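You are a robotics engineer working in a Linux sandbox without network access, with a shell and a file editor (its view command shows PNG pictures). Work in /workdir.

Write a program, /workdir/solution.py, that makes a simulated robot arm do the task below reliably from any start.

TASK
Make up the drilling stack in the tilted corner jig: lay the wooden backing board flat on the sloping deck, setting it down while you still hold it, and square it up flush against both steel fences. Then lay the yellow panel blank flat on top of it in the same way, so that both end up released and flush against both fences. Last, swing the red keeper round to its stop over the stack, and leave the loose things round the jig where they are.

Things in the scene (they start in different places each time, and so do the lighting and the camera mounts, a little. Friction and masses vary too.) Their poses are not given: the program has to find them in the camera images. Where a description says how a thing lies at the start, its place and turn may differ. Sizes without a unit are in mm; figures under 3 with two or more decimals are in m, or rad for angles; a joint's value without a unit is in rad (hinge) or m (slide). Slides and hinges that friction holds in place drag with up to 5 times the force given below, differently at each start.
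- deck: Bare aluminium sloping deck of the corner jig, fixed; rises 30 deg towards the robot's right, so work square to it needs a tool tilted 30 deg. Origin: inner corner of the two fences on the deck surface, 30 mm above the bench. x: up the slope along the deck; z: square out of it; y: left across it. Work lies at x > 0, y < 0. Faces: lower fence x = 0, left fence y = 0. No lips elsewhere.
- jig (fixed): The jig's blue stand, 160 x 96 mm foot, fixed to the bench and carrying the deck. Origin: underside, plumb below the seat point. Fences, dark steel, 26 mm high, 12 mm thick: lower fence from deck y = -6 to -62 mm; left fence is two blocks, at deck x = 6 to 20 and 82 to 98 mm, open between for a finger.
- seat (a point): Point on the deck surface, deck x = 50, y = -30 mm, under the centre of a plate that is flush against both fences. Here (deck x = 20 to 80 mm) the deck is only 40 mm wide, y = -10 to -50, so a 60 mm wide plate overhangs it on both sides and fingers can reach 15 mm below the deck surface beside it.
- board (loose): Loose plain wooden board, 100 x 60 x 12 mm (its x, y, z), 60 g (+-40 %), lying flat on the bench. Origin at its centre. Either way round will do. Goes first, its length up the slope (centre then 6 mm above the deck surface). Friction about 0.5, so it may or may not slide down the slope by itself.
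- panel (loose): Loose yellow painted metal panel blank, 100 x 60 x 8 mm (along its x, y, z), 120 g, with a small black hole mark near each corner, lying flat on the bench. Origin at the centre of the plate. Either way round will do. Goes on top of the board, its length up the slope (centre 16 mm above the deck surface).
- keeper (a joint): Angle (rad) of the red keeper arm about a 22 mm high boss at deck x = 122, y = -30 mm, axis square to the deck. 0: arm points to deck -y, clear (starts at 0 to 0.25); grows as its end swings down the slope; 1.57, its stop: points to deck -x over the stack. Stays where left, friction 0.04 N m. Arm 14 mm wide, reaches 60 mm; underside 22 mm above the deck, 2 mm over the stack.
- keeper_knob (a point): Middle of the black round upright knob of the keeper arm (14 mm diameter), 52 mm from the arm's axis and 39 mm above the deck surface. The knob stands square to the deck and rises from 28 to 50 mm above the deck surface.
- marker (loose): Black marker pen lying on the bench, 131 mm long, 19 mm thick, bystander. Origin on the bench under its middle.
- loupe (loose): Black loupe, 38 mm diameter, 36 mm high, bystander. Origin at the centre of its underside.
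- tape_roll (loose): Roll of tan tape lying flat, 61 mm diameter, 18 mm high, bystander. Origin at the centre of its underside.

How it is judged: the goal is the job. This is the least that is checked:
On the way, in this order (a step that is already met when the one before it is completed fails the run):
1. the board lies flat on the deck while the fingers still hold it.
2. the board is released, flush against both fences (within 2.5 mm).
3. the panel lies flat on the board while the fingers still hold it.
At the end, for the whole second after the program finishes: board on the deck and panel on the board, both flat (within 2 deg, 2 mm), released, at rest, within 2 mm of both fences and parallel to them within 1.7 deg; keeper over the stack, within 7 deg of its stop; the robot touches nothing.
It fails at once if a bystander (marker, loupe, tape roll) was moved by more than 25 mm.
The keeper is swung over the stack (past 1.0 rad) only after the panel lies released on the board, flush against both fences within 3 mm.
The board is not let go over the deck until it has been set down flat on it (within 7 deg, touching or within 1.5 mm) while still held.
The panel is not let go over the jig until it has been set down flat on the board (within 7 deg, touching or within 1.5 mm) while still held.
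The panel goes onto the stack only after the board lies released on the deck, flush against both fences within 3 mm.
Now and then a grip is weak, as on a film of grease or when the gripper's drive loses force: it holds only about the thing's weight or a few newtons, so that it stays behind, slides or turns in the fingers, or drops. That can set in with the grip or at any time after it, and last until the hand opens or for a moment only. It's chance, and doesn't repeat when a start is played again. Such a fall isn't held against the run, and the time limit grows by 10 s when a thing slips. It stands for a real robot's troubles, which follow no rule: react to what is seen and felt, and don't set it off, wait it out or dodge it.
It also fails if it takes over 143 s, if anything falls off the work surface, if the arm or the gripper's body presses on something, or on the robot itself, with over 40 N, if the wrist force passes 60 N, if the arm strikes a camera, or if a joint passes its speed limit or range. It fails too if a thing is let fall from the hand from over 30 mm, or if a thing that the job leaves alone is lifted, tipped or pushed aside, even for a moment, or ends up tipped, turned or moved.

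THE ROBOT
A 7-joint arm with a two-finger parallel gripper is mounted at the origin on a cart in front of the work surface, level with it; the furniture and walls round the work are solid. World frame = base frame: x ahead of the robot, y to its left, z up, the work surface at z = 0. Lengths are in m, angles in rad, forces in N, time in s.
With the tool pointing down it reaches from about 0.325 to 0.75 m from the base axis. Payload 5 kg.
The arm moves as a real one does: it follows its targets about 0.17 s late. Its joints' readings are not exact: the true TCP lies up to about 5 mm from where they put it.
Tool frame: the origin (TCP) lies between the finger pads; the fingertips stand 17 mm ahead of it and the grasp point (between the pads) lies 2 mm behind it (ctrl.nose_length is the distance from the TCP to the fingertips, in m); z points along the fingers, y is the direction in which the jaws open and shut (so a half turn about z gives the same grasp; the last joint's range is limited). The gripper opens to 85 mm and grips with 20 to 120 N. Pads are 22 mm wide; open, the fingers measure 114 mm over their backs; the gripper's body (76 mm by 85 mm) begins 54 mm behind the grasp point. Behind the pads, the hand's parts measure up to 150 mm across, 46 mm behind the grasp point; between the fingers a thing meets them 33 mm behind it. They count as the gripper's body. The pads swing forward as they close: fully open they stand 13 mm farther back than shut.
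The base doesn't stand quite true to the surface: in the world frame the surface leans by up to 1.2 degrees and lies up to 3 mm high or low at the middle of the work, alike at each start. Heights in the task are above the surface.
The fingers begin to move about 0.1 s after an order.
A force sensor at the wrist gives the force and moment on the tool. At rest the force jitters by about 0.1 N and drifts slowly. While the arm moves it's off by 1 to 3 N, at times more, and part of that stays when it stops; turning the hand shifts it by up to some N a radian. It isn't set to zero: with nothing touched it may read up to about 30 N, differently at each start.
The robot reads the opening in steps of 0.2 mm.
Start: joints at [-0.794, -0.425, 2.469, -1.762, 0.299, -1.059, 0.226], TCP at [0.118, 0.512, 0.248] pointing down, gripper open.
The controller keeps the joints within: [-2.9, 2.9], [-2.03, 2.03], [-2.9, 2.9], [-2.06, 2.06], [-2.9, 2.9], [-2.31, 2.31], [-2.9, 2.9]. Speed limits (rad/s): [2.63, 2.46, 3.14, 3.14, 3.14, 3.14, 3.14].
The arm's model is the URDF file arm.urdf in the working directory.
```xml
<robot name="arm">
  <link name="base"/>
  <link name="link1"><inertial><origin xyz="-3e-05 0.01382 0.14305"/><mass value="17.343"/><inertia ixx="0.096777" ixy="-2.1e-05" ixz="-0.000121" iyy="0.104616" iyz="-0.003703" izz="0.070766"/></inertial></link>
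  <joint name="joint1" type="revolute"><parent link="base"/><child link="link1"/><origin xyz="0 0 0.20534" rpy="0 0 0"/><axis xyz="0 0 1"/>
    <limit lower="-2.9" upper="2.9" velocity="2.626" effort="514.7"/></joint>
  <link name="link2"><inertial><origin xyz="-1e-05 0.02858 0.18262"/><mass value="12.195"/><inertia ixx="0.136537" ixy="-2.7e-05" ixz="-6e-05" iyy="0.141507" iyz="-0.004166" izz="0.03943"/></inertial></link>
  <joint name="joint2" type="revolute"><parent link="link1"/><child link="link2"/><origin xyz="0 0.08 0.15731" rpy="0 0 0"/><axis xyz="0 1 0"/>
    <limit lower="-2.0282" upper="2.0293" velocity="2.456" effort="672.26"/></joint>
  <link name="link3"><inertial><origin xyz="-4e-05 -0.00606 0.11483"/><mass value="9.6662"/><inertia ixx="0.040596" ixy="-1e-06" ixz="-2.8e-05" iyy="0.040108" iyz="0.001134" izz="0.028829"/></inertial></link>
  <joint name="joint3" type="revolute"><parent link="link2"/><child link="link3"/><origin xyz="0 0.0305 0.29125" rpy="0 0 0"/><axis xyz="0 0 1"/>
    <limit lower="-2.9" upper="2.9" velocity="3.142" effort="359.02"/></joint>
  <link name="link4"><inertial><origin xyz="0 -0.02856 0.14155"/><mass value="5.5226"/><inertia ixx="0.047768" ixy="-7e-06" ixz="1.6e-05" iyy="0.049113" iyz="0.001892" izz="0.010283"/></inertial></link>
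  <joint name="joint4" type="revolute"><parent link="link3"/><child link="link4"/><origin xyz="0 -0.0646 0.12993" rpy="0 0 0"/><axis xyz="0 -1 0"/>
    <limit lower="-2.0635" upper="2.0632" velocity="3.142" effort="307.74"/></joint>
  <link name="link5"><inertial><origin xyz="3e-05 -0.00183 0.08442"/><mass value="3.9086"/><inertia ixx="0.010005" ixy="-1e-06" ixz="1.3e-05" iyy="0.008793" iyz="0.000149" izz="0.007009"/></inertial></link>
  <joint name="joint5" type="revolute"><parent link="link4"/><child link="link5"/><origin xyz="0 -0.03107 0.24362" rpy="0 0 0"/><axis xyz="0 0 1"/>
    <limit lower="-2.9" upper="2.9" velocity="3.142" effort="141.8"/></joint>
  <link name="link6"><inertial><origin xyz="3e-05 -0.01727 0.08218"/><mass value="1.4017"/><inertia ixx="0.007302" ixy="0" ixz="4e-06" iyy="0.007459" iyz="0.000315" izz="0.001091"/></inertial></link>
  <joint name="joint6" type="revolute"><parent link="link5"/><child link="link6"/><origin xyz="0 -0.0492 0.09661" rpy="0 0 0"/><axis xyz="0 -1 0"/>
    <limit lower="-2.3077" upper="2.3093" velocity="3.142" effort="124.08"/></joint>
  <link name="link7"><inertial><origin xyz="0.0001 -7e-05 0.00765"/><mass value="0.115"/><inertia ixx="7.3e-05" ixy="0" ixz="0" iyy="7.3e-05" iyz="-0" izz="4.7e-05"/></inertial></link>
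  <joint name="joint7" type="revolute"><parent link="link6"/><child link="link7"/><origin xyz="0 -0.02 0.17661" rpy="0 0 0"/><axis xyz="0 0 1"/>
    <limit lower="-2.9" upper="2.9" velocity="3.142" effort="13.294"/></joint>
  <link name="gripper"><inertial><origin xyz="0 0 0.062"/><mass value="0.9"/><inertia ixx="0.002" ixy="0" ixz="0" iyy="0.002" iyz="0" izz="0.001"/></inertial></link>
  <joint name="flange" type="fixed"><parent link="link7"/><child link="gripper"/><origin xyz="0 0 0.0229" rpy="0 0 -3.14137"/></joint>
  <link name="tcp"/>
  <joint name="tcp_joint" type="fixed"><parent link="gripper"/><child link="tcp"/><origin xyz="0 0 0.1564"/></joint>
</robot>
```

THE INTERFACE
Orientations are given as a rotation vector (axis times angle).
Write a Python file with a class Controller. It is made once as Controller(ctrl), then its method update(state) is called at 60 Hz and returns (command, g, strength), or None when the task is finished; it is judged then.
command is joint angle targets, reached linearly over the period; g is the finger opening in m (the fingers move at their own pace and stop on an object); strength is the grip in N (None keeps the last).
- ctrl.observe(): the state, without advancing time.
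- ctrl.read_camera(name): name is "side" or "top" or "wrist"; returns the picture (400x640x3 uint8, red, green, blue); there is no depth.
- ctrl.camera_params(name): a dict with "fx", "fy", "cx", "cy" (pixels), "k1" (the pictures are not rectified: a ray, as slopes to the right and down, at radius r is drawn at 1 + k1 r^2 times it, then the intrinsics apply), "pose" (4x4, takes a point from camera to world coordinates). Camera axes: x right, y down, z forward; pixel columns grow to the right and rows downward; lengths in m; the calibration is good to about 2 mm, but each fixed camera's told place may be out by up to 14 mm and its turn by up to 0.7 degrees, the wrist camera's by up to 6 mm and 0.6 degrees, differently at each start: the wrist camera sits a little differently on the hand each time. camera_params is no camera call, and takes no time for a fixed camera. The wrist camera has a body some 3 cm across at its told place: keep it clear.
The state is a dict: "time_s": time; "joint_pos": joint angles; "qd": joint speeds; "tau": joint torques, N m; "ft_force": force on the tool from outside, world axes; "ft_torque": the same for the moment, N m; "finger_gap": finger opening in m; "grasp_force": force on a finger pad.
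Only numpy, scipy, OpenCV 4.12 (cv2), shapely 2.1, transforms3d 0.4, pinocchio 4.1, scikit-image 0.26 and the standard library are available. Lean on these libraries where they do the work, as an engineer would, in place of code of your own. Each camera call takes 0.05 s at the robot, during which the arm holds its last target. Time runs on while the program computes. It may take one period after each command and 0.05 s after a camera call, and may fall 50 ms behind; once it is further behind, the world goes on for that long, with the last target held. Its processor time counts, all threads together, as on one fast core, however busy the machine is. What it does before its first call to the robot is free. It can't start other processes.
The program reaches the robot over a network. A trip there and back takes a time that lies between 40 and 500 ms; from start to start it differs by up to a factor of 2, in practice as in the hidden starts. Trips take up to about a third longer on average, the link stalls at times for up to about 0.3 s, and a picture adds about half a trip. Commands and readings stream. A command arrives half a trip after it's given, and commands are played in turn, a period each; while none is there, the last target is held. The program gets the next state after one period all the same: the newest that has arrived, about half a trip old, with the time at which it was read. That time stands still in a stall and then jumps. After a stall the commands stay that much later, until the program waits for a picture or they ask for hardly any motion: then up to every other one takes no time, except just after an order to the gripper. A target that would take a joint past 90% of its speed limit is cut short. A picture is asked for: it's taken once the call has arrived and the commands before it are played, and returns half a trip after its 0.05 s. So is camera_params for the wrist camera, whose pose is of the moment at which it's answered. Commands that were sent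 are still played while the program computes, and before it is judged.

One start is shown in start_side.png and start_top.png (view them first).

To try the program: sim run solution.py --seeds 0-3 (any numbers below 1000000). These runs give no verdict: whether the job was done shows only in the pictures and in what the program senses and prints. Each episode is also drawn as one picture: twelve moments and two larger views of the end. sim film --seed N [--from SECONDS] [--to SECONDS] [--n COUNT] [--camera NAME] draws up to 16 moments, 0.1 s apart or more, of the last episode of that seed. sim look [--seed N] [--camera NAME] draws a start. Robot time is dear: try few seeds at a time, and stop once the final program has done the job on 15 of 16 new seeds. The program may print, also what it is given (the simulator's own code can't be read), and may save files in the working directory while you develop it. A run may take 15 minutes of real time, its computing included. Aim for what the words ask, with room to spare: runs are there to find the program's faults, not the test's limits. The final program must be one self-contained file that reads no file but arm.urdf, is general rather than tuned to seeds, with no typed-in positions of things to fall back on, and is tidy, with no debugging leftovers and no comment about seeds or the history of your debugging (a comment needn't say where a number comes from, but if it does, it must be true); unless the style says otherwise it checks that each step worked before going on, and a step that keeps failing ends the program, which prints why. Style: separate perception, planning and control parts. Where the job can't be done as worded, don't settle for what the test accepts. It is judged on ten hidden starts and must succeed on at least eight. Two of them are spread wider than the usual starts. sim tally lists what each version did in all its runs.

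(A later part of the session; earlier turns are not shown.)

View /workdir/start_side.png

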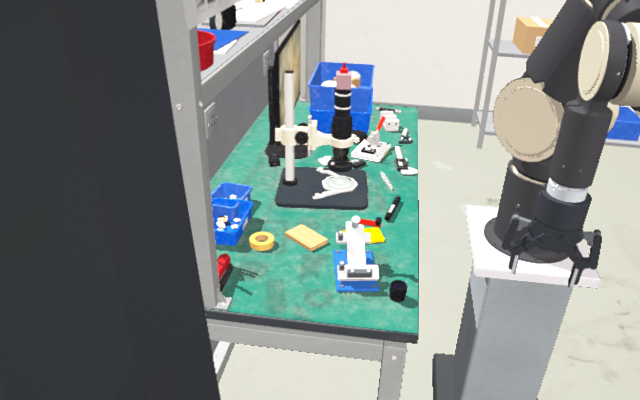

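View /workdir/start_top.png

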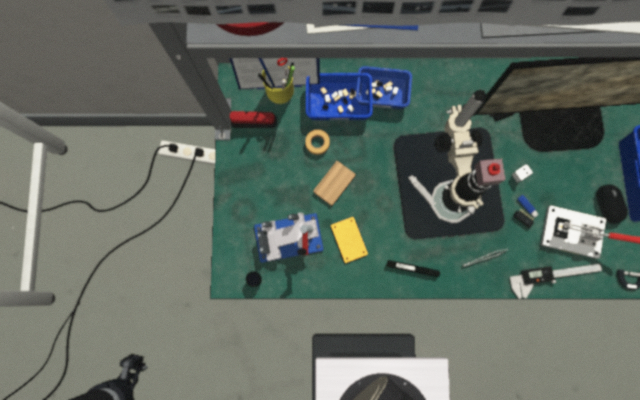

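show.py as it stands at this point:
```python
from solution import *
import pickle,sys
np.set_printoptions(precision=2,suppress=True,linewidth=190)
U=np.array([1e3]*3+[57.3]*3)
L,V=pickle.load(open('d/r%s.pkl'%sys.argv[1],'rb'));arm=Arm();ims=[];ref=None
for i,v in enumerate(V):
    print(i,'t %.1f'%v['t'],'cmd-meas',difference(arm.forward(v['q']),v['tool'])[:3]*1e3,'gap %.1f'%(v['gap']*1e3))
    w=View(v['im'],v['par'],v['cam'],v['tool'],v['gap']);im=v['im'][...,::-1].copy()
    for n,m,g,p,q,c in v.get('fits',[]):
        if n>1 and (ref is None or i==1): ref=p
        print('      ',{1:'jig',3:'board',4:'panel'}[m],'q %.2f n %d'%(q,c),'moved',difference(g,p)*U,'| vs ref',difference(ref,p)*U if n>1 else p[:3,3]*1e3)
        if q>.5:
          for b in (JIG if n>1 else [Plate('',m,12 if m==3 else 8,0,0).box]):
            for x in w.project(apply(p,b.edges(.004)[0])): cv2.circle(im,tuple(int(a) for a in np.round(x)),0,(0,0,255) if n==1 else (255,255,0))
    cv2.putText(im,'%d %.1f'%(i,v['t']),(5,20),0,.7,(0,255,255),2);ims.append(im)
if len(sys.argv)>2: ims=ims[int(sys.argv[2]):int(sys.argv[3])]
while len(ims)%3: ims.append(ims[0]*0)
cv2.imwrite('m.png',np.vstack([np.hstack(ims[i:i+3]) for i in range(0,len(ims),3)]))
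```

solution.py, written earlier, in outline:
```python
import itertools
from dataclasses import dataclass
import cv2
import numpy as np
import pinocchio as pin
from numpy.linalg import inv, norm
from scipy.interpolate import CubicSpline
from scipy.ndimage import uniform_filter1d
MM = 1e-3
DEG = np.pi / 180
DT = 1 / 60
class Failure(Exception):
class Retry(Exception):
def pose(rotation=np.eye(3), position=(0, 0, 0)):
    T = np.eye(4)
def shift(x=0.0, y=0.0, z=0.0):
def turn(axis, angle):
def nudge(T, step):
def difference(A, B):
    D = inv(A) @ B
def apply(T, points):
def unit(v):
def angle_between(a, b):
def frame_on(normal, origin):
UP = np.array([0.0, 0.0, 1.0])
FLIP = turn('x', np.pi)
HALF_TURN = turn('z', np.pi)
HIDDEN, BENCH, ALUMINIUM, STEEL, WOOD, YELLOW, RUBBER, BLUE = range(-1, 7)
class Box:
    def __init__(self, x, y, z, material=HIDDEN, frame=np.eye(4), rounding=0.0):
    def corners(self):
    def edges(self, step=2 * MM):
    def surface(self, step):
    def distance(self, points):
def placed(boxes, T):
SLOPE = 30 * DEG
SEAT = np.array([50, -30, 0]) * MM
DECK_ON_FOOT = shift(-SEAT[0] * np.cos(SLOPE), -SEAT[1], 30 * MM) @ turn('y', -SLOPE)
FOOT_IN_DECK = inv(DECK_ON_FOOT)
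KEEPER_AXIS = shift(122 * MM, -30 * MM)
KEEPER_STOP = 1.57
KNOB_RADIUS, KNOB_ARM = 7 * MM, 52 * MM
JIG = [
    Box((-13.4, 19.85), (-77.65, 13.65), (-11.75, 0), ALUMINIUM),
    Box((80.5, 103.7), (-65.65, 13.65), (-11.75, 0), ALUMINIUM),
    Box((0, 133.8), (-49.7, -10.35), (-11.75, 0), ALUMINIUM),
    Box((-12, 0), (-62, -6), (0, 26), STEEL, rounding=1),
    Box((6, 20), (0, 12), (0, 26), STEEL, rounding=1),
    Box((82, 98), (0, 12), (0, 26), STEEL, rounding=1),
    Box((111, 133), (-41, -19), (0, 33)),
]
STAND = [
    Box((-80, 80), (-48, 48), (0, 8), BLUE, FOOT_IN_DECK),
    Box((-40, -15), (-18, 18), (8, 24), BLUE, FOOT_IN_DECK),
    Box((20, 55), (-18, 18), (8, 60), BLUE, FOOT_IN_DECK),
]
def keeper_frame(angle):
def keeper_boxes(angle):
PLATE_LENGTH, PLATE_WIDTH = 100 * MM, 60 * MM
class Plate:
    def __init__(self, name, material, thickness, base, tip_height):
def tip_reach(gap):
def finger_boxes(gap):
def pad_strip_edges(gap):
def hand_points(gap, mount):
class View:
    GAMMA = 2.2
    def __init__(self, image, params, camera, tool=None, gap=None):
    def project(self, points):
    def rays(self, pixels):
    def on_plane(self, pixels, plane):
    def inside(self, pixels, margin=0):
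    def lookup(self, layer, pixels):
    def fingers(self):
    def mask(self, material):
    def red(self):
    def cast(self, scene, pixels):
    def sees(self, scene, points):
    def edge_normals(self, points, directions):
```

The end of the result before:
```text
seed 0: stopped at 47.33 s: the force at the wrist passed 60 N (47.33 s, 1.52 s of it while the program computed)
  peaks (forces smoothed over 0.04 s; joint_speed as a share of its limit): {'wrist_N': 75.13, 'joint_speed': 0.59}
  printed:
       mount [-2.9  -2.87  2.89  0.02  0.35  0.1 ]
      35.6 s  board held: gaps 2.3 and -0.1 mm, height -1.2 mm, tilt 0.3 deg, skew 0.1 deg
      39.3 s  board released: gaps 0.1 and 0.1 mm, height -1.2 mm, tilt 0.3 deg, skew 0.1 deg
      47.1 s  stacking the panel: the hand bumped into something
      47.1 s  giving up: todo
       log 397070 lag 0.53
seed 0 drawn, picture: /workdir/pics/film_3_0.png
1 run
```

```bash
cd /workdir; python show.py 397070; cat > ft.py <<'E'
from solution import *
import pickle,sys
np.set_printoptions(precision=2,suppress=True,linewidth=190,floatmode='fixed',sign=' ')
L,V=pickle.load(open('d/r%s.pkl'%sys.argv[1],'rb'));arm=Arm()
deck=[f[3] for v in V for f in v.get('fits',[]) if f[0]>1][1]
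if len(sys.argv)>5: deck=np.eye(4)
a,b,k=float(sys.argv[2]),float(sys.argv[3]),int(sys.argv[4]);f0=None
for st,q,g,stk in L[::k]:
    if a<=st['time_s']<=b:
        f0=st['ft_force'] if f0 is None else f0
        print('%.2f'%st['time_s'],(inv(deck)@arm.forward(q))[:3,3]*1e3,(inv(deck)@arm.forward(st['joint_pos']))[:3,3]*1e3,'F',deck[:3,:3].T@(st['ft_force']-f0),'g %.1f %.1f %.0f'%(g*1e3,st['finger_gap']*1e3,st['grasp_force']),'/'.join(stk[3:]))
E
python ft.py 397070 17 47.5 9
```

View /workdir/m.png

```text
0 t 5.8 cmd-meas [0.02 0.02 0.01] gap 85.0
       jig q 0.94 n 405 moved [-0.24 -3.26  1.13  0.89 -0.67  2.09] | vs ref [ 0.  0.  0. -0. -0.  0.]
1 t 8.8 cmd-meas [ 0.04 -0.08  0.51] gap 85.0
       jig q 0.95 n 366 moved [-0.13 -0.15  1.47 -0.08  0.2  -0.01] | vs ref [-0.  0.  0.  0. -0. -0.]
2 t 9.4 cmd-meas [ 0.12 -0.13  0.47] gap 85.0
       jig q 0.95 n 367 moved [ 0.3   0.22 -0.23 -0.05 -0.07 -0.03] | vs ref [ 0.3   0.22 -0.23 -0.05 -0.07 -0.03]
3 t 10.1 cmd-meas [ 0.12 -0.13  0.47] gap 85.0
       jig q 0.96 n 367 moved [ 0.   -0.    0.   -0.01 -0.01  0.  ] | vs ref [ 0.3   0.22 -0.23 -0.06 -0.08 -0.03]
4 t 15.3 cmd-meas [-0.01  0.03  0.06] gap 85.0
       board q 1.00 n 172 moved [-0.92 -0.64 -2.15 -0.2   0.27  1.16] | vs ref [656.66 167.2    5.36]
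5 t 24.0 cmd-meas [-0.02  0.02  0.18] gap 59.2
       board q 0.99 n 94 moved [ 0.18 -0.06  0.09  0.04  0.49  0.06] | vs ref [511.82 240.95  97.25]
       jig q 0.99 n 215 moved [-0.31  0.07  0.23  0.02  0.01 -0.03] | vs ref [-0.01  0.28  0.   -0.03 -0.07 -0.06]
6 t 35.6 cmd-meas [-0.14  0.16  0.11] gap 59.2
       board q 0.93 n 37 moved [-0.   -0.01 -0.04 -0.    0.33  0.08] | vs ref [512.95 224.06  62.93]
7 t 39.3 cmd-meas [-0.05  0.05 -0.26] gap 85.0
       jig q 0.98 n 182 moved [ 0.25 -0.13 -0.2   0.03  0.05  0.03] | vs ref [ 0.23  0.15 -0.2  -0.   -0.02 -0.03]
       board q 0.97 n 151 moved [ 0.09 -0.02 -1.22 -0.12 -0.33  0.06] | vs ref [512.92 225.59  61.72]
8 t 43.3 cmd-meas [-0.06 -0.09  0.08] gap 85.0
       panel q 1.00 n 168 moved [-3.26 -0.64  0.71  0.47  0.59  0.71] | vs ref [417.48  74.39   6.22]
17.11 [ 54.93 121.96 -52.68] [ 54.93 121.73 -52.71] F [ 0.00  0.00  0.00] g 72.0 72.1 0 pick/settle
17.27 [ 54.93 121.96 -52.68] [ 54.86 121.90 -52.66] F [-0.09  0.05 -0.36] g 45.0 72.1 0 pick/grip/set_fingers
17.44 [ 54.93 121.96 -52.68] [ 54.84 121.93 -52.65] F [ 0.03 -0.00 -0.47] g 45.0 72.1 0 pick/grip/set_fingers
17.59 [ 54.93 121.96 -52.68] [ 54.84 121.93 -52.65] F [-0.19  0.06 -0.65] g 45.0 68.5 0 pick/grip/set_fingers
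17.74 [ 54.93 121.96 -52.68] [ 54.97 121.98 -52.17] F [ 1.01 -3.38  2.00] g 45.0 59.2 32 pick/grip/set_fingers
17.89 [ 54.93 121.96 -52.68] [ 54.98 122.03 -52.13] F [ 0.17 -1.60 -0.03] g 45.0 59.2 32 bring/move/play
18.04 [ 55.83 121.96 -51.15] [ 54.98 122.03 -52.13] F [ 0.25 -1.53 -0.03] g 45.0 59.2 32 bring/move/play
18.18 [ 61.89 122.01 -40.71] [ 54.96 122.08 -52.12] F [ 0.35 -1.34 -0.09] g 45.0 59.2 32 bring/move/play
18.34 [ 77.45 122.23 -13.81] [ 54.96 122.09 -52.12] F [ 0.48 -1.40 -0.15] g 45.0 59.2 32 bring/move/play
18.48 [ 100.77  122.23   26.13] [ 55.25 122.01 -51.70] F [-0.88  0.25 -1.10] g 45.0 59.2 32 bring/move/play
18.63 [ 123.78  121.68   64.97] [ 60.06 120.06 -45.61] F [-1.54 -0.36 -2.19] g 45.0 59.2 32 bring/move/play
18.79 [ 138.40  120.84   89.48] [ 74.34 120.73 -20.55] F [-0.74  0.06 -1.23] g 45.0 59.2 32 bring/move/play
18.94 [ 143.37  119.71   98.20] [  95.79  122.39   17.84] F [-1.21  0.22 -1.30] g 45.0 59.2 32 bring/move/play
19.07 [ 143.42  117.49   99.24] [ 117.02  123.36   55.13] F [-0.41 -0.60 -1.44] g 45.0 59.2 32 bring/move/play
19.23 [ 142.42  113.57   99.26] [ 136.26  123.33   87.78] F [ 0.00 -0.97 -0.09] g 45.0 59.2 32 bring/move/play
19.36 [ 140.94  107.75   99.29] [ 143.49  122.24   98.55] F [ 0.12 -0.22 -1.61] g 45.0 59.2 32 bring/move/play
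19.52 [ 138.96  100.00   99.33] [ 143.85  118.51   98.24] F [-0.34  0.11 -1.36] g 45.0 59.2 32 bring/move/play
19.69 [ 136.53   90.42   99.39] [ 142.24  114.59   97.45] F [-0.15  0.33 -1.43] g 45.0 59.2 32 bring/move/play
19.84 [ 133.70   79.26   99.45] [ 140.93  109.16   97.26] F [-0.39 -0.22 -1.80] g 45.0 59.2 32 bring/move/play
19.99 [ 130.57   66.87   99.52] [ 139.14  101.92   97.37] F [-0.42  0.83 -0.89] g 45.0 59.2 32 bring/move/play
20.13 [ 127.24   53.66   99.61] [ 136.96   93.36   97.52] F [-0.09  1.05 -1.47] g 45.0 59.2 32 bring/move/play
20.27 [ 123.82   40.07   99.71] [ 134.43   83.33   97.78] F [ 0.07  1.14 -1.53] g 45.0 59.2 32 bring/move/play
20.43 [ 120.45   26.60   99.81] [ 131.39   70.80   98.53] F [-0.57  0.53 -0.72] g 45.0 59.2 32 bring/move/play
20.59 [ 117.22   13.70   99.91] [ 127.89   57.10   98.89] F [-1.02  1.46 -1.54] g 45.0 59.2 32 bring/move/play
20.73 [ 114.25    1.83  100.02] [ 124.75   45.06   98.93] F [-1.12  0.53 -1.86] g 45.0 59.2 32 bring/move/play
20.89 [111.64  -8.66 100.11] [ 120.84   29.99   99.06] F [-0.71  1.44 -1.46] g 45.0 59.2 32 bring/move/play
21.04 [109.45 -17.45 100.19] [ 117.48   16.91   99.21] F [-0.71  0.10 -1.18] g 45.0 59.2 32 bring/move/play
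21.18 [107.73 -24.36 100.26] [ 114.48    5.40   99.32] F [-0.96  0.85 -0.74] g 45.0 59.2 32 bring/move/play
21.34 [106.49 -29.33 100.30] [111.69  -5.67  99.40] F [-1.19  0.98 -0.62] g 45.0 59.2 32 bring/move/play
21.48 [105.71 -32.48 100.33] [109.52 -14.41  99.46] F [-1.51  0.23 -0.90] g 45.0 59.2 32 bring/move/play
21.61 [104.83 -34.07  99.88] [107.81 -20.92  99.51] F [-1.94  0.15 -0.83] g 45.0 59.2 32 bring/move/play
21.79 [ 98.88 -34.46  94.25] [106.01 -28.02  99.55] F [-1.92  0.12 -0.26] g 45.0 59.2 32 bring/move/play
21.93 [ 83.57 -34.11  79.45] [105.15 -31.54  99.58] F [-1.33  0.24 -0.08] g 45.0 59.2 32 bring/move/play
22.09 [ 66.02 -33.86  62.08] [104.38 -33.65  99.44] F [-1.38  0.28 -0.79] g 45.0 59.2 32 bring/move/play
22.24 [ 56.84 -33.79  52.89] [101.23 -34.28  96.55] F [-0.84 -0.35 -0.13] g 45.0 59.2 32 bring/move/play
22.38 [ 55.21 -33.76  51.28] [ 89.83 -33.22  86.24] F [-1.70  0.43 -0.22] g 45.0 59.2 32 bring/move/play
22.53 [ 55.21 -33.76  51.28] [ 71.84 -34.10  66.39] F [-1.72  0.01 -0.93] g 45.0 59.2 32 bring/_lk/look/settle
22.69 [ 55.21 -33.76  51.28] [ 58.84 -35.57  50.29] F [-1.91  0.11 -1.45] g 45.0 59.2 32 bring/_lk/look/settle
22.84 [ 55.21 -33.76  51.28] [ 55.71 -34.45  49.77] F [-1.82  0.34 -0.80] g 45.0 59.2 32 bring/_lk/look/settle
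22.99 [ 55.21 -33.76  51.28] [ 55.83 -33.05  53.70] F [-1.07  0.11 -0.66] g 45.0 59.2 32 bring/_lk/look/settle
23.14 [ 55.21 -33.76  51.28] [ 55.73 -33.03  53.69] F [-1.35  0.33 -0.93] g 45.0 59.2 32 bring/_lk/look/settle
23.26 [ 55.21 -33.76  51.28] [ 55.45 -33.41  52.30] F [-1.57 -0.17 -0.65] g 45.0 59.2 32 bring/_lk/look/settle
23.43 [ 55.21 -33.76  51.28] [ 55.23 -33.74  51.12] F [-1.63  0.26 -0.85] g 45.0 59.2 32 bring/_lk/look/settle
24.06 [ 55.18 -33.75  50.90] [ 55.23 -33.74  51.10] F [-1.56  0.18 -0.91] g 45.0 59.2 32 bring/move/play
24.06 [ 54.87 -33.61  46.46] [ 55.23 -33.74  51.10] F [-1.56  0.18 -0.91] g 45.0 59.2 32 bring/move/play
24.42 [ 54.22 -33.35  37.31] [ 55.23 -33.74  51.10] F [-1.55  0.19 -0.84] g 45.0 59.2 32 bring/move/play
24.56 [ 53.55 -33.03  28.82] [ 55.23 -33.74  51.10] F [-1.56  0.18 -0.88] g 45.0 59.2 32 bring/move/play
24.72 [ 52.85 -32.48  23.49] [ 54.63 -33.62  50.60] F [-1.35 -0.36 -0.69] g 45.0 59.2 32 bring/move/play
24.86 [ 52.14 -31.88  19.18] [ 53.77 -34.13  46.05] F [-1.70  0.34 -0.57] g 45.0 59.2 32 bring/move/play
25.02 [ 51.75 -31.56  16.83] [ 53.57 -33.77  35.41] F [-1.57  0.38 -1.39] g 45.0 59.2 32 bring/move/play
25.17 [ 51.68 -31.49  16.39] [ 53.40 -33.24  27.37] F [-1.47  0.23 -1.08] g 45.0 59.2 32 bring/move/play
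25.32 [ 51.68 -31.49  16.39] [ 52.66 -32.40  22.34] F [-1.70 -0.19 -0.58] g 45.0 59.2 32 seat/move/play
25.48 [ 51.68 -31.49  16.39] [ 52.06 -31.79  18.97] F [-1.54  0.22 -0.79] g 45.0 59.2 32 seat/move/play
25.61 [ 51.68 -31.49  16.39] [ 51.80 -31.60  17.01] F [-1.46  0.48 -0.92] g 45.0 59.2 32 seat/move/play
25.77 [ 51.68 -31.49  16.39] [ 51.66 -31.52  16.46] F [-1.25  0.26 -0.40] g 45.0 59.2 32 seat/move/play
25.93 [ 51.68 -31.49  16.39] [ 51.64 -31.51  16.43] F [-1.20  0.21 -0.41] g 45.0 59.2 32 seat/move/play
26.07 [ 51.68 -31.49  16.39] [ 51.64 -31.51  16.41] F [-1.24  0.28 -0.42] g 45.0 59.2 32 seat/touch/mean_force
26.23 [ 51.68 -31.49  16.23] [ 51.64 -31.52  16.40] F [-1.24  0.22 -0.39] g 45.0 59.2 32 seat/touch
26.35 [ 51.68 -31.49  15.74] [ 51.65 -31.52  16.40] F [-1.24  0.24 -0.44] g 45.0 59.2 32 seat/touch
26.52 [ 51.68 -31.49  15.70] [ 51.65 -31.52  16.40] F [-1.24  0.14 -0.44] g 45.0 59.2 32 seat/touch
26.68 [ 51.68 -31.49  15.59] [ 51.62 -31.52  16.26] F [-1.34  0.10 -0.62] g 45.0 59.2 32 seat/touch
26.82 [ 51.68 -31.49  15.25] [ 51.74 -31.46  15.87] F [-1.11  0.31 -0.78] g 45.0 59.2 32 seat/touch
26.92 [ 51.68 -31.49  15.13] [ 51.74 -31.44  15.80] F [-1.15  0.26 -0.87] g 45.0 59.2 32 seat/touch
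26.92 [ 51.68 -31.49  15.10] [ 51.74 -31.44  15.80] F [-1.15  0.26 -0.87] g 45.0 59.2 32 seat/touch
27.27 [ 51.68 -31.49  14.83] [ 51.68 -31.48  15.52] F [-1.43  0.41 -0.78] g 45.0 59.2 32 seat/touch
27.42 [ 51.68 -31.49  14.72] [ 51.64 -31.49  15.37] F [-1.46  0.47 -0.68] g 45.0 59.2 32 seat/touch
27.57 [ 51.68 -31.49  14.45] [ 51.68 -31.50  15.07] F [-1.53  0.28 -0.55] g 45.0 59.2 32 seat/touch
27.71 [ 51.68 -31.49  14.26] [ 51.69 -31.50  14.89] F [-1.51  0.15 -0.64] g 45.0 59.2 32 seat/touch
27.88 [ 51.68 -31.49  14.07] [ 51.69 -31.47  14.76] F [-1.45  0.06 -0.70] g 45.0 59.2 32 seat/touch
28.02 [ 51.68 -31.49  13.89] [ 51.67 -31.50  14.51] F [-1.53 -0.03 -0.73] g 45.0 59.2 32 seat/touch
28.17 [ 51.68 -31.49  13.62] [ 51.67 -31.52  14.26] F [-1.61  0.09 -0.62] g 45.0 59.2 32 seat/touch
28.31 [ 51.68 -31.50  13.51] [ 51.69 -31.48  14.14] F [-1.49 -0.01 -0.78] g 45.0 59.2 32 seat/touch
28.42 [ 51.69 -31.50  13.32] [ 51.67 -31.49  14.00] F [-1.48  0.00 -0.58] g 45.0 59.2 32 seat/touch
28.42 [ 51.69 -31.50  13.28] [ 51.67 -31.49  14.00] F [-1.48  0.00 -0.58] g 45.0 59.2 32 seat/touch
28.77 [ 51.69 -31.50  12.86] [ 51.70 -31.48  13.53] F [-1.69  0.43 -0.69] g 45.0 59.2 32 seat/touch
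28.93 [ 51.69 -31.50  12.83] [ 51.69 -31.48  13.51] F [-1.68  0.41 -0.62] g 45.0 59.2 32 seat/touch
29.07 [ 51.69 -31.50  12.71] [ 51.65 -31.51  13.40] F [-1.62  0.41 -0.74] g 45.0 59.2 32 seat/touch
29.21 [ 51.69 -31.50  12.52] [ 51.63 -31.49  13.21] F [-1.59 -1.10  4.66] g 45.0 59.2 33 seat/touch
29.36 [ 51.69 -31.50  13.35] [ 51.62 -31.42  13.17] F [-0.84 -2.21  9.02] g 45.0 59.2 33 seat/touch/steady_force/wait
29.52 [ 51.69 -31.50  13.35] [ 51.62 -31.41  13.15] F [-0.44 -3.36 12.30] g 45.0 59.2 34 seat/touch/steady_force/wait
29.68 [ 51.69 -31.50  13.35] [ 51.60 -31.37  13.13] F [-0.45 -3.47 14.20] g 45.0 59.2 34 seat/touch/steady_force/wait
29.80 [ 51.69 -31.50  13.35] [ 51.60 -31.37  13.13] F [-0.40 -3.48 14.22] g 45.0 59.2 34 seat/touch/steady_force/wait
29.98 [ 51.69 -31.50  13.35] [ 51.60 -31.37  13.13] F [-0.53 -3.45 14.31] g 45.0 59.2 34 seat/touch/steady_force/wait
30.10 [ 51.69 -31.42  13.35] [ 51.60 -31.37  13.13] F [-0.42 -3.39 14.27] g 45.0 59.2 34 seat/touch
30.15 [ 51.69 -30.85  13.35] [ 51.60 -31.37  13.13] F [-0.37 -3.45 14.20] g 45.0 59.2 34 seat/touch
30.42 [ 51.69 -30.81  13.35] [ 51.60 -31.37  13.13] F [-0.48 -3.37 14.24] g 45.0 59.2 34 seat/touch
30.57 [ 51.69 -30.77  13.35] [ 51.60 -31.37  13.13] F [-0.40 -3.42 14.19] g 45.0 59.2 34 seat/touch
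30.73 [ 51.69 -30.73  13.35] [ 51.52 -31.23  13.21] F [-1.34 -0.70  2.95] g 45.0 59.2 33 seat/touch
30.87 [ 51.69 -30.39  13.35] [ 51.57 -30.92  13.20] F [-1.64 -1.18  5.32] g 45.0 59.2 33 seat/touch
31.01 [ 51.69 -30.28  13.35] [ 51.58 -30.80  13.20] F [-1.35 -1.48  5.87] g 45.0 59.2 33 seat/touch
31.17 [ 51.69 -30.24  13.35] [ 51.62 -30.73  13.24] F [-1.69 -0.17  1.78] g 45.0 59.2 33 seat/touch
31.32 [ 51.69 -29.90  13.35] [ 51.70 -30.45  13.23] F [-1.49 -0.46  2.81] g 45.0 59.2 33 seat/touch
31.47 [ 51.69 -29.79  13.35] [ 51.69 -30.34  13.24] F [-1.19 -0.62  3.13] g 45.0 59.2 33 seat/touch
31.62 [ 51.69 -29.75  13.35] [ 51.65 -30.28  13.27] F [-1.25  0.17  0.02] g 45.0 59.2 32 seat/touch
31.77 [ 51.69 -29.49  13.35] [ 51.69 -30.03  13.26] F [-1.48  0.13  0.48] g 45.0 59.2 32 seat/touch
31.92 [ 51.69 -29.30  13.35] [ 51.69 -29.84  13.26] F [-1.40  0.05  0.98] g 45.0 59.2 33 seat/touch
32.07 [ 51.69 -29.26  13.35] [ 51.69 -29.78  13.29] F [-1.49  0.32 -0.05] g 45.0 59.2 32 seat/touch
32.23 [ 51.69 -29.07  13.35] [ 51.68 -29.56  13.37] F [-1.47  0.27 -0.65] g 45.0 59.2 32 seat/touch
32.37 [ 51.69 -28.96  13.35] [ 51.71 -29.48  13.26] F [-1.50 -2.48  1.25] g 45.0 59.2 33 seat/touch
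32.52 [ 51.69 -28.92  13.35] [ 51.71 -29.47  13.27] F [-0.97 -3.21  0.22] g 45.0 59.2 33 seat/touch
32.67 [ 51.69 -28.88  13.35] [ 51.72 -29.42  13.29] F [-1.54 -7.14  0.67] g 45.0 59.2 33 seat/touch
32.81 [ 51.69 -29.70  13.35] [ 51.71 -29.41  13.27] F [-0.78 -7.97  2.48] g 45.0 59.2 33 seat/touch/steady_force/wait
32.96 [ 51.69 -29.70  13.35] [ 51.71 -29.41  13.28] F [-0.82 -8.19  1.49] g 45.0 59.2 33 seat/touch/steady_force/wait
33.12 [ 51.69 -29.70  13.35] [ 51.71 -29.41  13.28] F [-0.69 -8.40  2.00] g 45.0 59.2 33 seat/touch/steady_force/wait
33.27 [ 51.69 -29.70  13.35] [ 51.74 -29.43  13.23] F [-2.70 -4.88  5.10] g 45.0 59.2 33 seat/touch/steady_force/wait
33.42 [ 51.69 -29.70  13.35] [ 51.74 -29.44  13.24] F [-3.50 -3.98  3.66] g 45.0 59.2 33 seat/touch/steady_force/wait
33.58 [ 51.61 -29.70  13.35] [ 51.74 -29.44  13.24] F [-3.63 -3.84  3.95] g 45.0 59.2 33 seat/touch
33.72 [ 51.04 -29.70  13.35] [ 51.74 -29.44  13.24] F [-3.58 -3.81  3.95] g 45.0 59.2 33 seat/touch
33.87 [ 51.00 -29.70  13.35] [ 51.74 -29.44  13.24] F [-3.54 -4.00  3.92] g 45.0 59.2 33 seat/touch
34.02 [ 50.96 -29.70  13.35] [ 51.74 -29.44  13.24] F [-3.50 -3.99  3.84] g 45.0 59.2 33 seat/touch
34.17 [ 50.93 -29.70  13.35] [ 51.73 -29.43  13.24] F [-1.51 -5.82  3.29] g 45.0 59.2 33 seat/touch
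34.33 [ 51.63 -29.70  13.35] [ 51.71 -29.42  13.22] F [ 0.39 -7.19  5.35] g 45.0 59.2 33 seat/touch
34.47 [ 51.81 -29.70  13.35] [ 51.71 -29.41  13.23] F [ 0.61 -7.39  5.51] g 45.0 59.2 33 seat/touch/steady_force/wait
34.61 [ 51.81 -29.70  13.35] [ 51.71 -29.41  13.23] F [ 0.80 -7.67  5.67] g 45.0 59.2 33 seat/touch/steady_force/wait
34.77 [ 51.81 -29.70  13.35] [ 51.73 -29.43  13.22] F [-2.14 -4.95  6.27] g 45.0 59.2 33 seat/touch/steady_force/wait
34.91 [ 51.81 -29.70  13.35] [ 51.77 -29.45  13.24] F [-3.08 -3.04  2.97] g 45.0 59.2 33 seat/touch/steady_force/wait
35.08 [ 51.81 -29.70  13.35] [ 51.81 -29.48  13.22] F [-2.10 -1.45  4.96] g 45.0 59.2 33 seat/_lk/look/settle
35.72 [ 51.81 -29.70  13.35] [ 51.96 -29.53  13.24] F [-2.36 -0.41  2.21] g 72.0 59.2 33 release_and_check/set_fingers
35.87 [ 51.81 -29.70  13.35] [ 51.95 -29.56  13.25] F [-1.37  0.37  0.73] g 72.0 59.2 33 release_and_check/set_fingers
36.00 [ 51.81 -29.70  13.35] [ 51.92 -29.62  13.26] F [-0.98  0.35  0.32] g 72.0 59.2 33 release_and_check/set_fingers
36.16 [ 51.81 -29.70  13.38] [ 51.90 -29.68  13.26] F [-0.87  0.24 -0.04] g 72.0 71.9 0 release_and_check/move/play
36.32 [ 51.79 -29.67  16.42] [ 51.88 -29.70  13.27] F [-0.96  0.29 -0.02] g 72.0 72.1 0 release_and_check/move/play
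36.45 [ 51.71 -29.53  27.71] [ 51.87 -29.70  13.28] F [-0.90  0.29 -0.09] g 72.0 72.1 0 release_and_check/move/play
36.61 [ 51.73 -29.60  41.40] [ 51.86 -29.71  13.28] F [-0.97  0.24 -0.17] g 72.0 72.1 0 release_and_check/move/play
36.76 [ 51.77 -29.68  47.84] [ 52.17 -29.76  14.66] F [-0.98 -0.06 -0.82] g 72.0 72.1 0 release_and_check/move/play
36.92 [ 51.77 -29.68  48.35] [ 52.10 -29.33  24.35] F [-1.53  0.62 -0.65] g 72.0 72.1 0 release_and_check/move/play
37.07 [ 52.50 -29.57  48.76] [ 51.48 -29.31  38.01] F [-1.03  0.37 -0.17] g 85.0 72.1 0 release_and_check/_i/inspect/move/play
37.22 [ 60.07 -28.35  53.10] [ 51.23 -29.58  46.54] F [-0.55  0.36 -0.01] g 85.0 72.1 0 release_and_check/_i/inspect/move/play
37.37 [ 77.97 -25.53  63.30] [ 51.64 -29.73  48.31] F [-0.85  0.40 -0.12] g 85.0 75.5 0 release_and_check/_i/inspect/move/play
37.52 [ 96.18 -22.98  73.36] [ 51.98 -29.84  48.62] F [-1.08  0.45 -0.51] g 85.0 85.0 0 release_and_check/_i/inspect/move/play
37.65 [104.06 -21.89  77.70] [ 55.72 -30.10  49.79] F [-1.30 -0.35 -0.36] g 85.0 85.0 0 release_and_check/_i/inspect/move/play
37.80 [104.87 -21.78  78.14] [ 70.02 -27.87  57.27] F [-1.86 -0.33 -0.24] g 85.0 85.0 0 release_and_check/_i/inspect/move/play
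37.96 [104.87 -21.78  78.14] [ 91.19 -22.76  72.62] F [-0.47  0.90 -0.01] g 85.0 85.0 0 release_and_check/_i/inspect/_lk/look/settle
38.08 [104.87 -21.78  78.14] [102.24 -20.22  80.75] F [-0.30  0.49  0.43] g 85.0 85.0 0 release_and_check/_i/inspect/_lk/look/settle
38.27 [104.87 -21.78  78.14] [104.86 -21.35  78.61] F [-1.72  0.55 -0.42] g 85.0 85.0 0 release_and_check/_i/inspect/_lk/look/settle
38.40 [104.87 -21.78  78.14] [104.36 -22.31  75.36] F [-0.90  0.19 -0.33] g 85.0 85.0 0 release_and_check/_i/inspect/_lk/look/settle
38.57 [104.87 -21.78  78.14] [104.62 -22.10  76.17] F [-1.26  0.24 -0.05] g 85.0 85.0 0 release_and_check/_i/inspect/_lk/look/settle
38.72 [104.87 -21.78  78.14] [105.07 -21.66  77.94] F [-1.36  0.38 -0.12] g 85.0 85.0 0 release_and_check/_i/inspect/_lk/look/settle
39.36 [104.87 -21.78  78.14] [104.91 -21.72  78.40] F [-1.50  0.13 -0.15] g 85.0 85.0 0 pick/move/play
39.51 [105.06 -21.89  78.06] [104.90 -21.73  78.40] F [-1.46  0.16 -0.25] g 85.0 85.0 0 pick/move/play
39.62 [106.86 -22.89  77.25] [104.90 -21.73  78.40] F [-1.49  0.23 -0.18] g 85.0 85.0 0 pick/move/play
39.81 [112.71 -26.12  74.64] [104.90 -21.73  78.40] F [-1.41  0.20 -0.21] g 85.0 85.0 0 pick/move/play
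39.95 [124.45 -32.65  69.38] [105.08 -21.98  78.14] F [-1.62  0.28 -0.26] g 85.0 85.0 0 pick/move/play
40.11 [142.05 -42.57  61.44] [105.17 -23.60  76.58] F [-1.28  0.06 -0.50] g 85.0 85.0 0 pick/move/play
40.26 [163.81 -54.98  51.59] [109.44 -26.59  73.73] F [-1.66  0.15  0.34] g 85.0 85.0 0 pick/move/play
40.41 [187.00 -68.24  41.12] [119.64 -31.90  69.28] F [-1.91 -0.07  0.14] g 85.0 85.0 0 pick/move/play
40.56 [208.65 -80.55  31.39] [135.73 -40.51  62.79] F [-1.54  0.31  0.08] g 85.0 85.0 0 pick/move/play
40.71 [226.12 -90.41  23.58] [156.86 -51.69  54.77] F [-0.23  0.60 -0.17] g 85.0 85.0 0 pick/move/play
40.86 [237.73 -96.95  18.33] [180.31 -64.26  45.75] F [-0.80 -0.39  0.03] g 85.0 85.0 0 pick/move/play
40.99 [ 241.54 -100.14   12.66] [200.59 -75.28  37.60] F [-0.35 -0.16 -0.16] g 85.0 85.0 0 pick/move/play
41.14 [ 234.58 -100.84   -1.92] [220.23 -85.96  29.36] F [-0.98 -0.46  0.10] g 85.0 85.0 0 pick/move/play
41.30 [ 219.41 -100.67  -27.29] [235.13 -94.04  22.74] F [-0.76  0.41 -0.38] g 85.0 85.0 0 pick/move/play
41.45 [ 206.36 -100.67  -50.61] [241.67 -98.02  17.65] F [-0.68  0.43 -0.21] g 85.0 85.0 0 pick/move/play
41.61 [ 200.61 -100.67  -61.05] [237.56 -98.79   7.04] F [-0.34  0.45  0.37] g 85.0 85.0 0 pick/move/play
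41.76 [ 199.74 -100.67  -62.57] [224.21 -98.86 -14.86] F [-1.67  0.25  0.59] g 85.0 85.0 0 pick/move/play
41.91 [ 199.74 -100.67  -62.57] [ 210.41 -100.72  -42.37] F [-0.56 -0.05 -0.45] g 85.0 85.0 0 pick/_lk/look/settle
42.05 [ 199.74 -100.67  -62.57] [ 203.05 -102.10  -59.01] F [-1.37  0.20 -1.05] g 85.0 85.0 0 pick/_lk/look/settle
42.20 [ 199.74 -100.67  -62.57] [ 200.54 -100.89  -61.80] F [-1.53  0.08 -0.11] g 85.0 85.0 0 pick/_lk/look/settle
42.36 [ 199.74 -100.67  -62.57] [200.14 -99.39 -59.72] F [-0.65 -0.05  0.00] g 85.0 85.0 0 pick/_lk/look/settle
42.51 [ 199.74 -100.67  -62.57] [200.00 -99.66 -60.38] F [-0.74 -0.11  0.02] g 85.0 85.0 0 pick/_lk/look/settle
42.63 [ 199.74 -100.67  -62.57] [ 199.92 -100.31  -61.82] F [-0.91  0.03  0.03] g 85.0 85.0 0 pick/_lk/look/settle
42.81 [ 199.74 -100.67  -62.57] [ 199.93 -100.67  -62.72] F [-1.33  0.20  0.06] g 72.0 85.0 0 pick/move/play
43.44 [ 199.08 -100.57  -63.82] [ 199.77 -100.71  -62.69] F [-1.40  0.15  0.16] g 72.0 85.0 0 pick/move/play
43.60 [194.42 -99.85 -72.30] [ 199.77 -100.71  -62.69] F [-1.33  0.04  0.23] g 72.0 85.0 0 pick/move/play
43.75 [186.92 -98.79 -86.54] [ 199.77 -100.71  -62.69] F [-1.41 -0.04  0.15] g 72.0 77.2 0 pick/move/play
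43.88 [181.32 -98.16 -97.48] [ 199.44 -100.43  -62.77] F [-1.04  0.24  0.10] g 72.0 72.1 0 pick/move/play
44.05 [ 177.94  -98.02 -103.51] [195.80 -99.51 -68.24] F [-0.21 -0.26  0.01] g 72.0 72.1 0 pick/move/play
44.20 [ 174.17  -97.98 -110.10] [189.78 -99.87 -82.07] F [-1.11  0.43  0.07] g 72.0 72.1 0 pick/move/play
44.33 [ 170.95  -97.95 -115.80] [ 185.92 -100.48  -91.36] F [-1.13 -1.03 -0.79] g 72.0 72.1 0 pick/move/play
44.48 [ 169.41  -97.94 -118.55] [181.23 -98.51 -97.63] F [-1.50  0.08 -0.03] g 72.0 72.1 0 pick/move/play
44.65 [ 169.09  -97.93 -119.10] [ 177.17  -97.96 -104.16] F [-0.58  0.11  0.09] g 72.0 72.1 0 pick/move/play
44.78 [ 169.09  -97.93 -119.11] [ 173.87  -97.76 -109.77] F [-1.11 -0.23 -0.06] g 72.0 72.1 0 pick/settle
44.94 [ 169.09  -97.93 -119.11] [ 170.87  -98.34 -116.37] F [-1.45  0.32 -0.67] g 72.0 72.1 0 pick/settle
45.10 [ 169.09  -97.93 -119.11] [ 169.43  -98.44 -119.14] F [-0.89 -0.18 -0.46] g 72.0 72.1 0 pick/settle
45.25 [ 169.09  -97.93 -119.11] [ 169.01  -97.95 -118.88] F [-1.02 -0.08 -0.33] g 72.0 72.1 0 pick/settle
45.35 [ 169.09  -97.93 -119.11] [ 168.95  -97.83 -118.74] F [-0.95 -0.23 -0.24] g 45.0 72.1 0 pick/grip/set_fingers
45.55 [ 169.09  -97.93 -119.11] [ 168.93  -97.81 -118.72] F [-0.95 -0.23 -0.23] g 45.0 72.1 0 pick/grip/set_fingers
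45.70 [ 169.09  -97.93 -119.11] [ 169.04  -97.76 -118.74] F [-0.98 -0.18 -0.34] g 45.0 70.5 0 pick/grip/set_fingers
45.83 [ 169.09  -97.93 -119.11] [ 169.17  -97.72 -118.67] F [ 8.11 -9.39 28.00] g 45.0 59.3 26 pick/grip/set_fingers
45.99 [ 169.11  -97.94 -119.07] [ 169.16  -97.72 -118.67] F [ 8.95 -9.37 27.68] g 45.0 59.3 26 bring/move/play
46.14 [ 170.67  -97.94 -116.34] [ 169.16  -97.72 -118.67] F [ 8.90 -9.37 27.68] g 45.0 59.3 26 bring/move/play
46.28 [ 178.25  -97.92 -102.45] [ 169.16  -97.72 -118.67] F [ 8.97 -9.27 27.70] g 45.0 59.3 26 bring/move/play
46.45 [195.17 -97.89 -71.45] [ 169.16  -97.72 -118.66] F [ 8.56 -8.42 25.94] g 45.0 59.3 26 bring/move/play
46.58 [190.62 -97.88 -79.66] [ 169.99  -97.33 -117.99] F [-2.04  0.31 -1.14] g 45.0 59.0 33 bring/move/play/back_off
46.72 [ 175.82  -97.94 -106.96] [ 175.82  -98.86 -111.46] F [-2.27 -0.88 -2.19] g 45.0 59.0 33 bring/move/play/back_off
46.90 [ 169.98  -97.94 -117.57] [192.27 -98.89 -80.15] F [-0.92 -0.79 -0.14] g 45.0 59.0 33 bring/move/play/back_off
47.02 [ 169.09  -97.93 -119.11] [192.20 -90.97 -63.71] F [-0.08  0.48  2.06] g 45.0 59.0 33 bring/move/play/back_off
```

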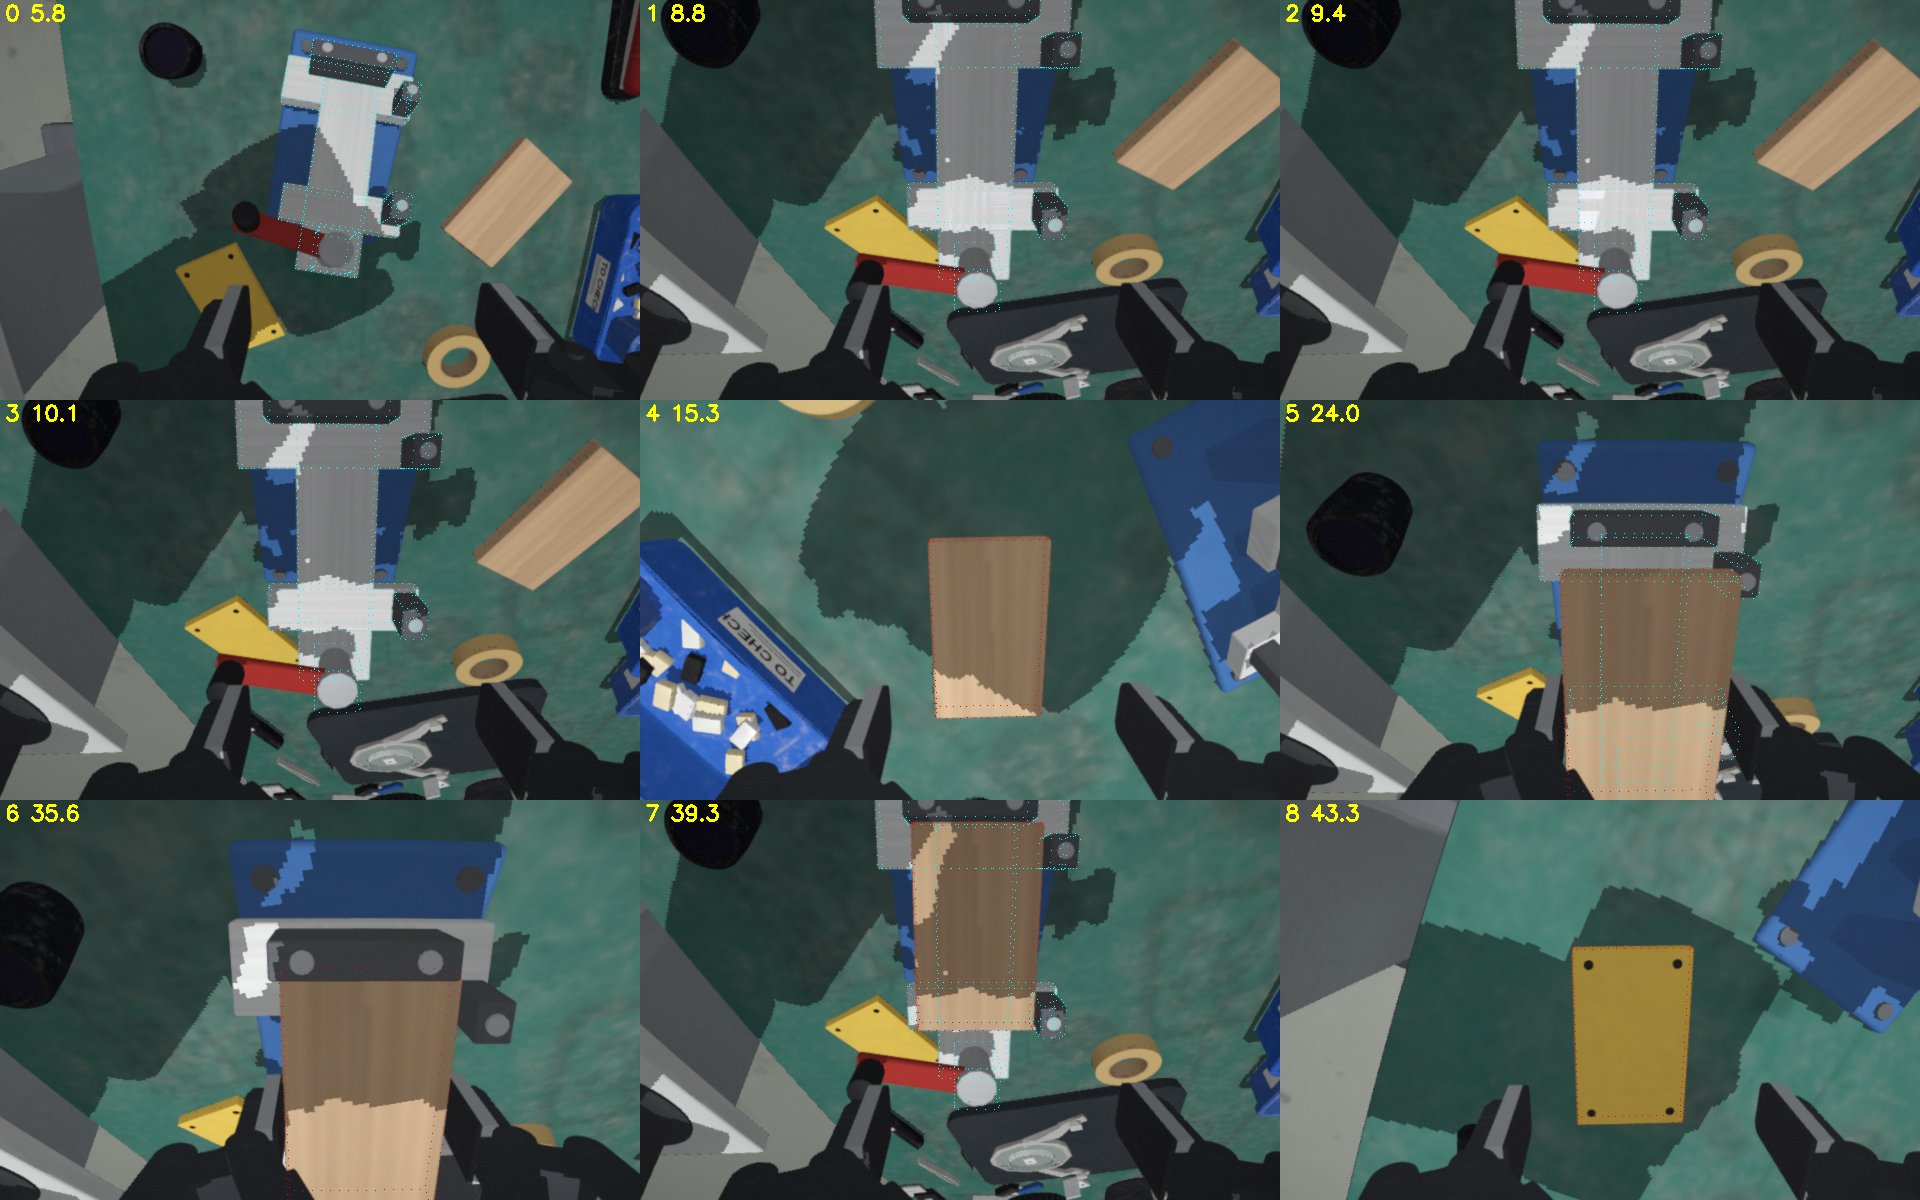

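```bash
cd /workdir; cat > t9.py <<'E'
from solution import *
import pickle,sys
np.set_printoptions(precision=2,suppress=True,linewidth=190)
U=np.array([1e3]*3+[57.3]*3)
L,V=pickle.load(open('d/r397070.pkl','rb'));arm=Arm()
log,sh=pickle.load(open('d/p1_558555.pkl','rb'));S={s['name']:s for s in sh}
mount=inv(V[4]['tool'])@V[4]['cam']
mk=lambda v:View(v['im'],v['par'],v['cam'],v['tool'],v['gap'])
def ms(n):
    s=S[n];T=arm.forward(s['st']['joint_pos']);return View(s['im'],s['par'],T@mount,T,s['st']['finger_gap'])
B=V[4]['fits'][0][3];P=V[8]['fits'][0][3];deck=V[7]['fits'][0][3]
import solution
def rms(v,b,T,oth):
    al=solution.align;keep={}
    def a2(view,outline,g,s,r):
        f=al(view,outline,g,s,r);p,n=outline(f.pose);px=view.project(apply(f.pose,p));t,ok=view.find_edges(px,n,2.5);keep['e']=np.minimum(np.abs(((px-t)*n).sum(1)),.6).mean();return f
    solution.align=a2;f=fit_boxes(v,[b],T,oth,spread(10,5),(12,8,4,2.5,2.5));solution.align=al;return f.pose,keep['e']
for sh_,r in [(0,0),(0,.5),(0,1),(0,1.5),(.15,.5),(.3,0),(.3,.5),(.3,1),(.45,0)]:
    bb=Box((-50+sh_,50-sh_),(-30+sh_,30-sh_),(-6+sh_,6-sh_),WOOD,rounding=r);pb=Box((-50+sh_,50-sh_),(-30+sh_,30-sh_),(-4+sh_,4-sh_),YELLOW,rounding=r)
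    o=[rms(v,bb,B,[]) for v in (mk(V[4]),mk(V[0]),ms('board'),ms('t6'),ms('v1'))];o2=[rms(v,pb,P,[]) for v in (mk(V[8]),ms('g74'),ms('pa'),ms('over'))]
    T,e=rms(mk(V[7]),bb,V[7]['fits'][1][3],placed(JIG,deck));T2,e2=rms(mk(V[5]),bb,V[5]['fits'][0][3],placed(JIG,deck))
    print(sh_,r,'B',np.array([x[1] for x in o])*10,np.array([x[0][2,3] for x in o])*1e3,'P',np.array([x[1] for x in o2])*10,np.array([x[0][2,3] for x in o2])*1e3,'deck',(inv(deck)@T)[:3,3]*1e3,'%.2f'%(e*10),'held',(inv(V[5]['tool'])@T2)[:3,3]*1e3,'%.2f'%(e2*10))
E
python t9.py
```

```text
0 0 B [1.31 0.89 1.1  0.98 2.07] [ 4.89  3.68  2.56  5.53 -0.55] P [0.89 0.96 0.83 1.15] [5.72 5.88 5.49 4.18] deck [ 50.1  -30.02   4.35] 1.84 held [-0.41 -0.03  8.87] 1.34
0 0.5 B [1.25 0.81 1.1  0.86 2.17] [5.37 4.24 2.99 6.03 0.1 ] P [0.82 0.94 0.78 1.11] [6.22 6.35 6.05 5.06] deck [ 50.09 -30.02   4.77] 1.81 held [-0.2  -0.03  8.45] 1.28
0 1 B [1.18 0.79 1.1  0.77 1.96] [5.86 4.81 3.43 6.55 0.91] P [0.81 0.91 0.8  1.1 ] [6.74 6.84 6.59 5.95] deck [ 50.08 -30.02   5.21] 1.77 held [ 0.02 -0.05  7.93] 1.15
0 1.5 B [1.15 0.85 1.1  0.84 1.85] [6.39 5.34 3.85 7.05 1.77] P [0.88 0.96 0.83 1.13] [7.25 7.32 7.11 6.87] deck [ 50.07 -30.02   5.65] 1.79 held [ 0.24 -0.08  7.36] 1.09
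0.15 0.5 B [1.18 0.76 1.13 0.8  1.98] [6.38 5.39 4.09 6.92 1.52] P [0.84 0.79 0.78 1.08] [7.26 7.3  7.37 6.46] deck [ 50.03 -30.07   5.72] 1.77 held [ 0.15 -0.11  7.7 ] 1.31
0.3 0 B [1.24 0.8  1.2  0.85 1.95] [6.95 5.99 4.75 7.34 2.03] P [1.01 0.86 0.88 1.08] [7.82 7.79 8.14 6.91] deck [ 49.97 -30.1    6.21] 1.82 held [ 0.28 -0.18  7.48] 1.28
0.3 0.5 B [1.17 0.79 1.21 0.79 1.76] [7.42 6.52 5.19 7.86 2.97] P [0.91 0.77 0.83 1.12] [8.3  8.25 8.66 7.83] deck [ 49.97 -30.1    6.64] 1.81 held [ 0.49 -0.19  7.02] 1.29
0.3 1 B [1.1  0.84 1.22 0.92 1.69] [7.9  7.07 5.63 8.38 3.65] P [0.8  0.75 0.8  1.18] [8.8  8.7  9.2  8.76] deck [ 49.97 -30.1    7.08] 1.83 held [ 0.72 -0.24  6.4 ] 1.23
0.45 0 B [1.29 0.82 1.34 0.8  1.73] [8.   7.13 5.89 8.26 3.52] P [1.12 0.91 1.   1.12] [8.87 8.74 9.43 8.29] deck [ 49.91 -30.13   7.13] 1.90 held [ 0.65 -0.28  6.68] 1.38
```

```bash
cd /workdir; sim film --seed 0 --from 14.5 --to 19 --n 4 --camera side; sim film --seed 0 --from 14.5 --to 35 --n 4 --camera top
```

```text
picture: /workdir/pics/part_0_0.png
picture: /workdir/pics/part_1_0.png
```

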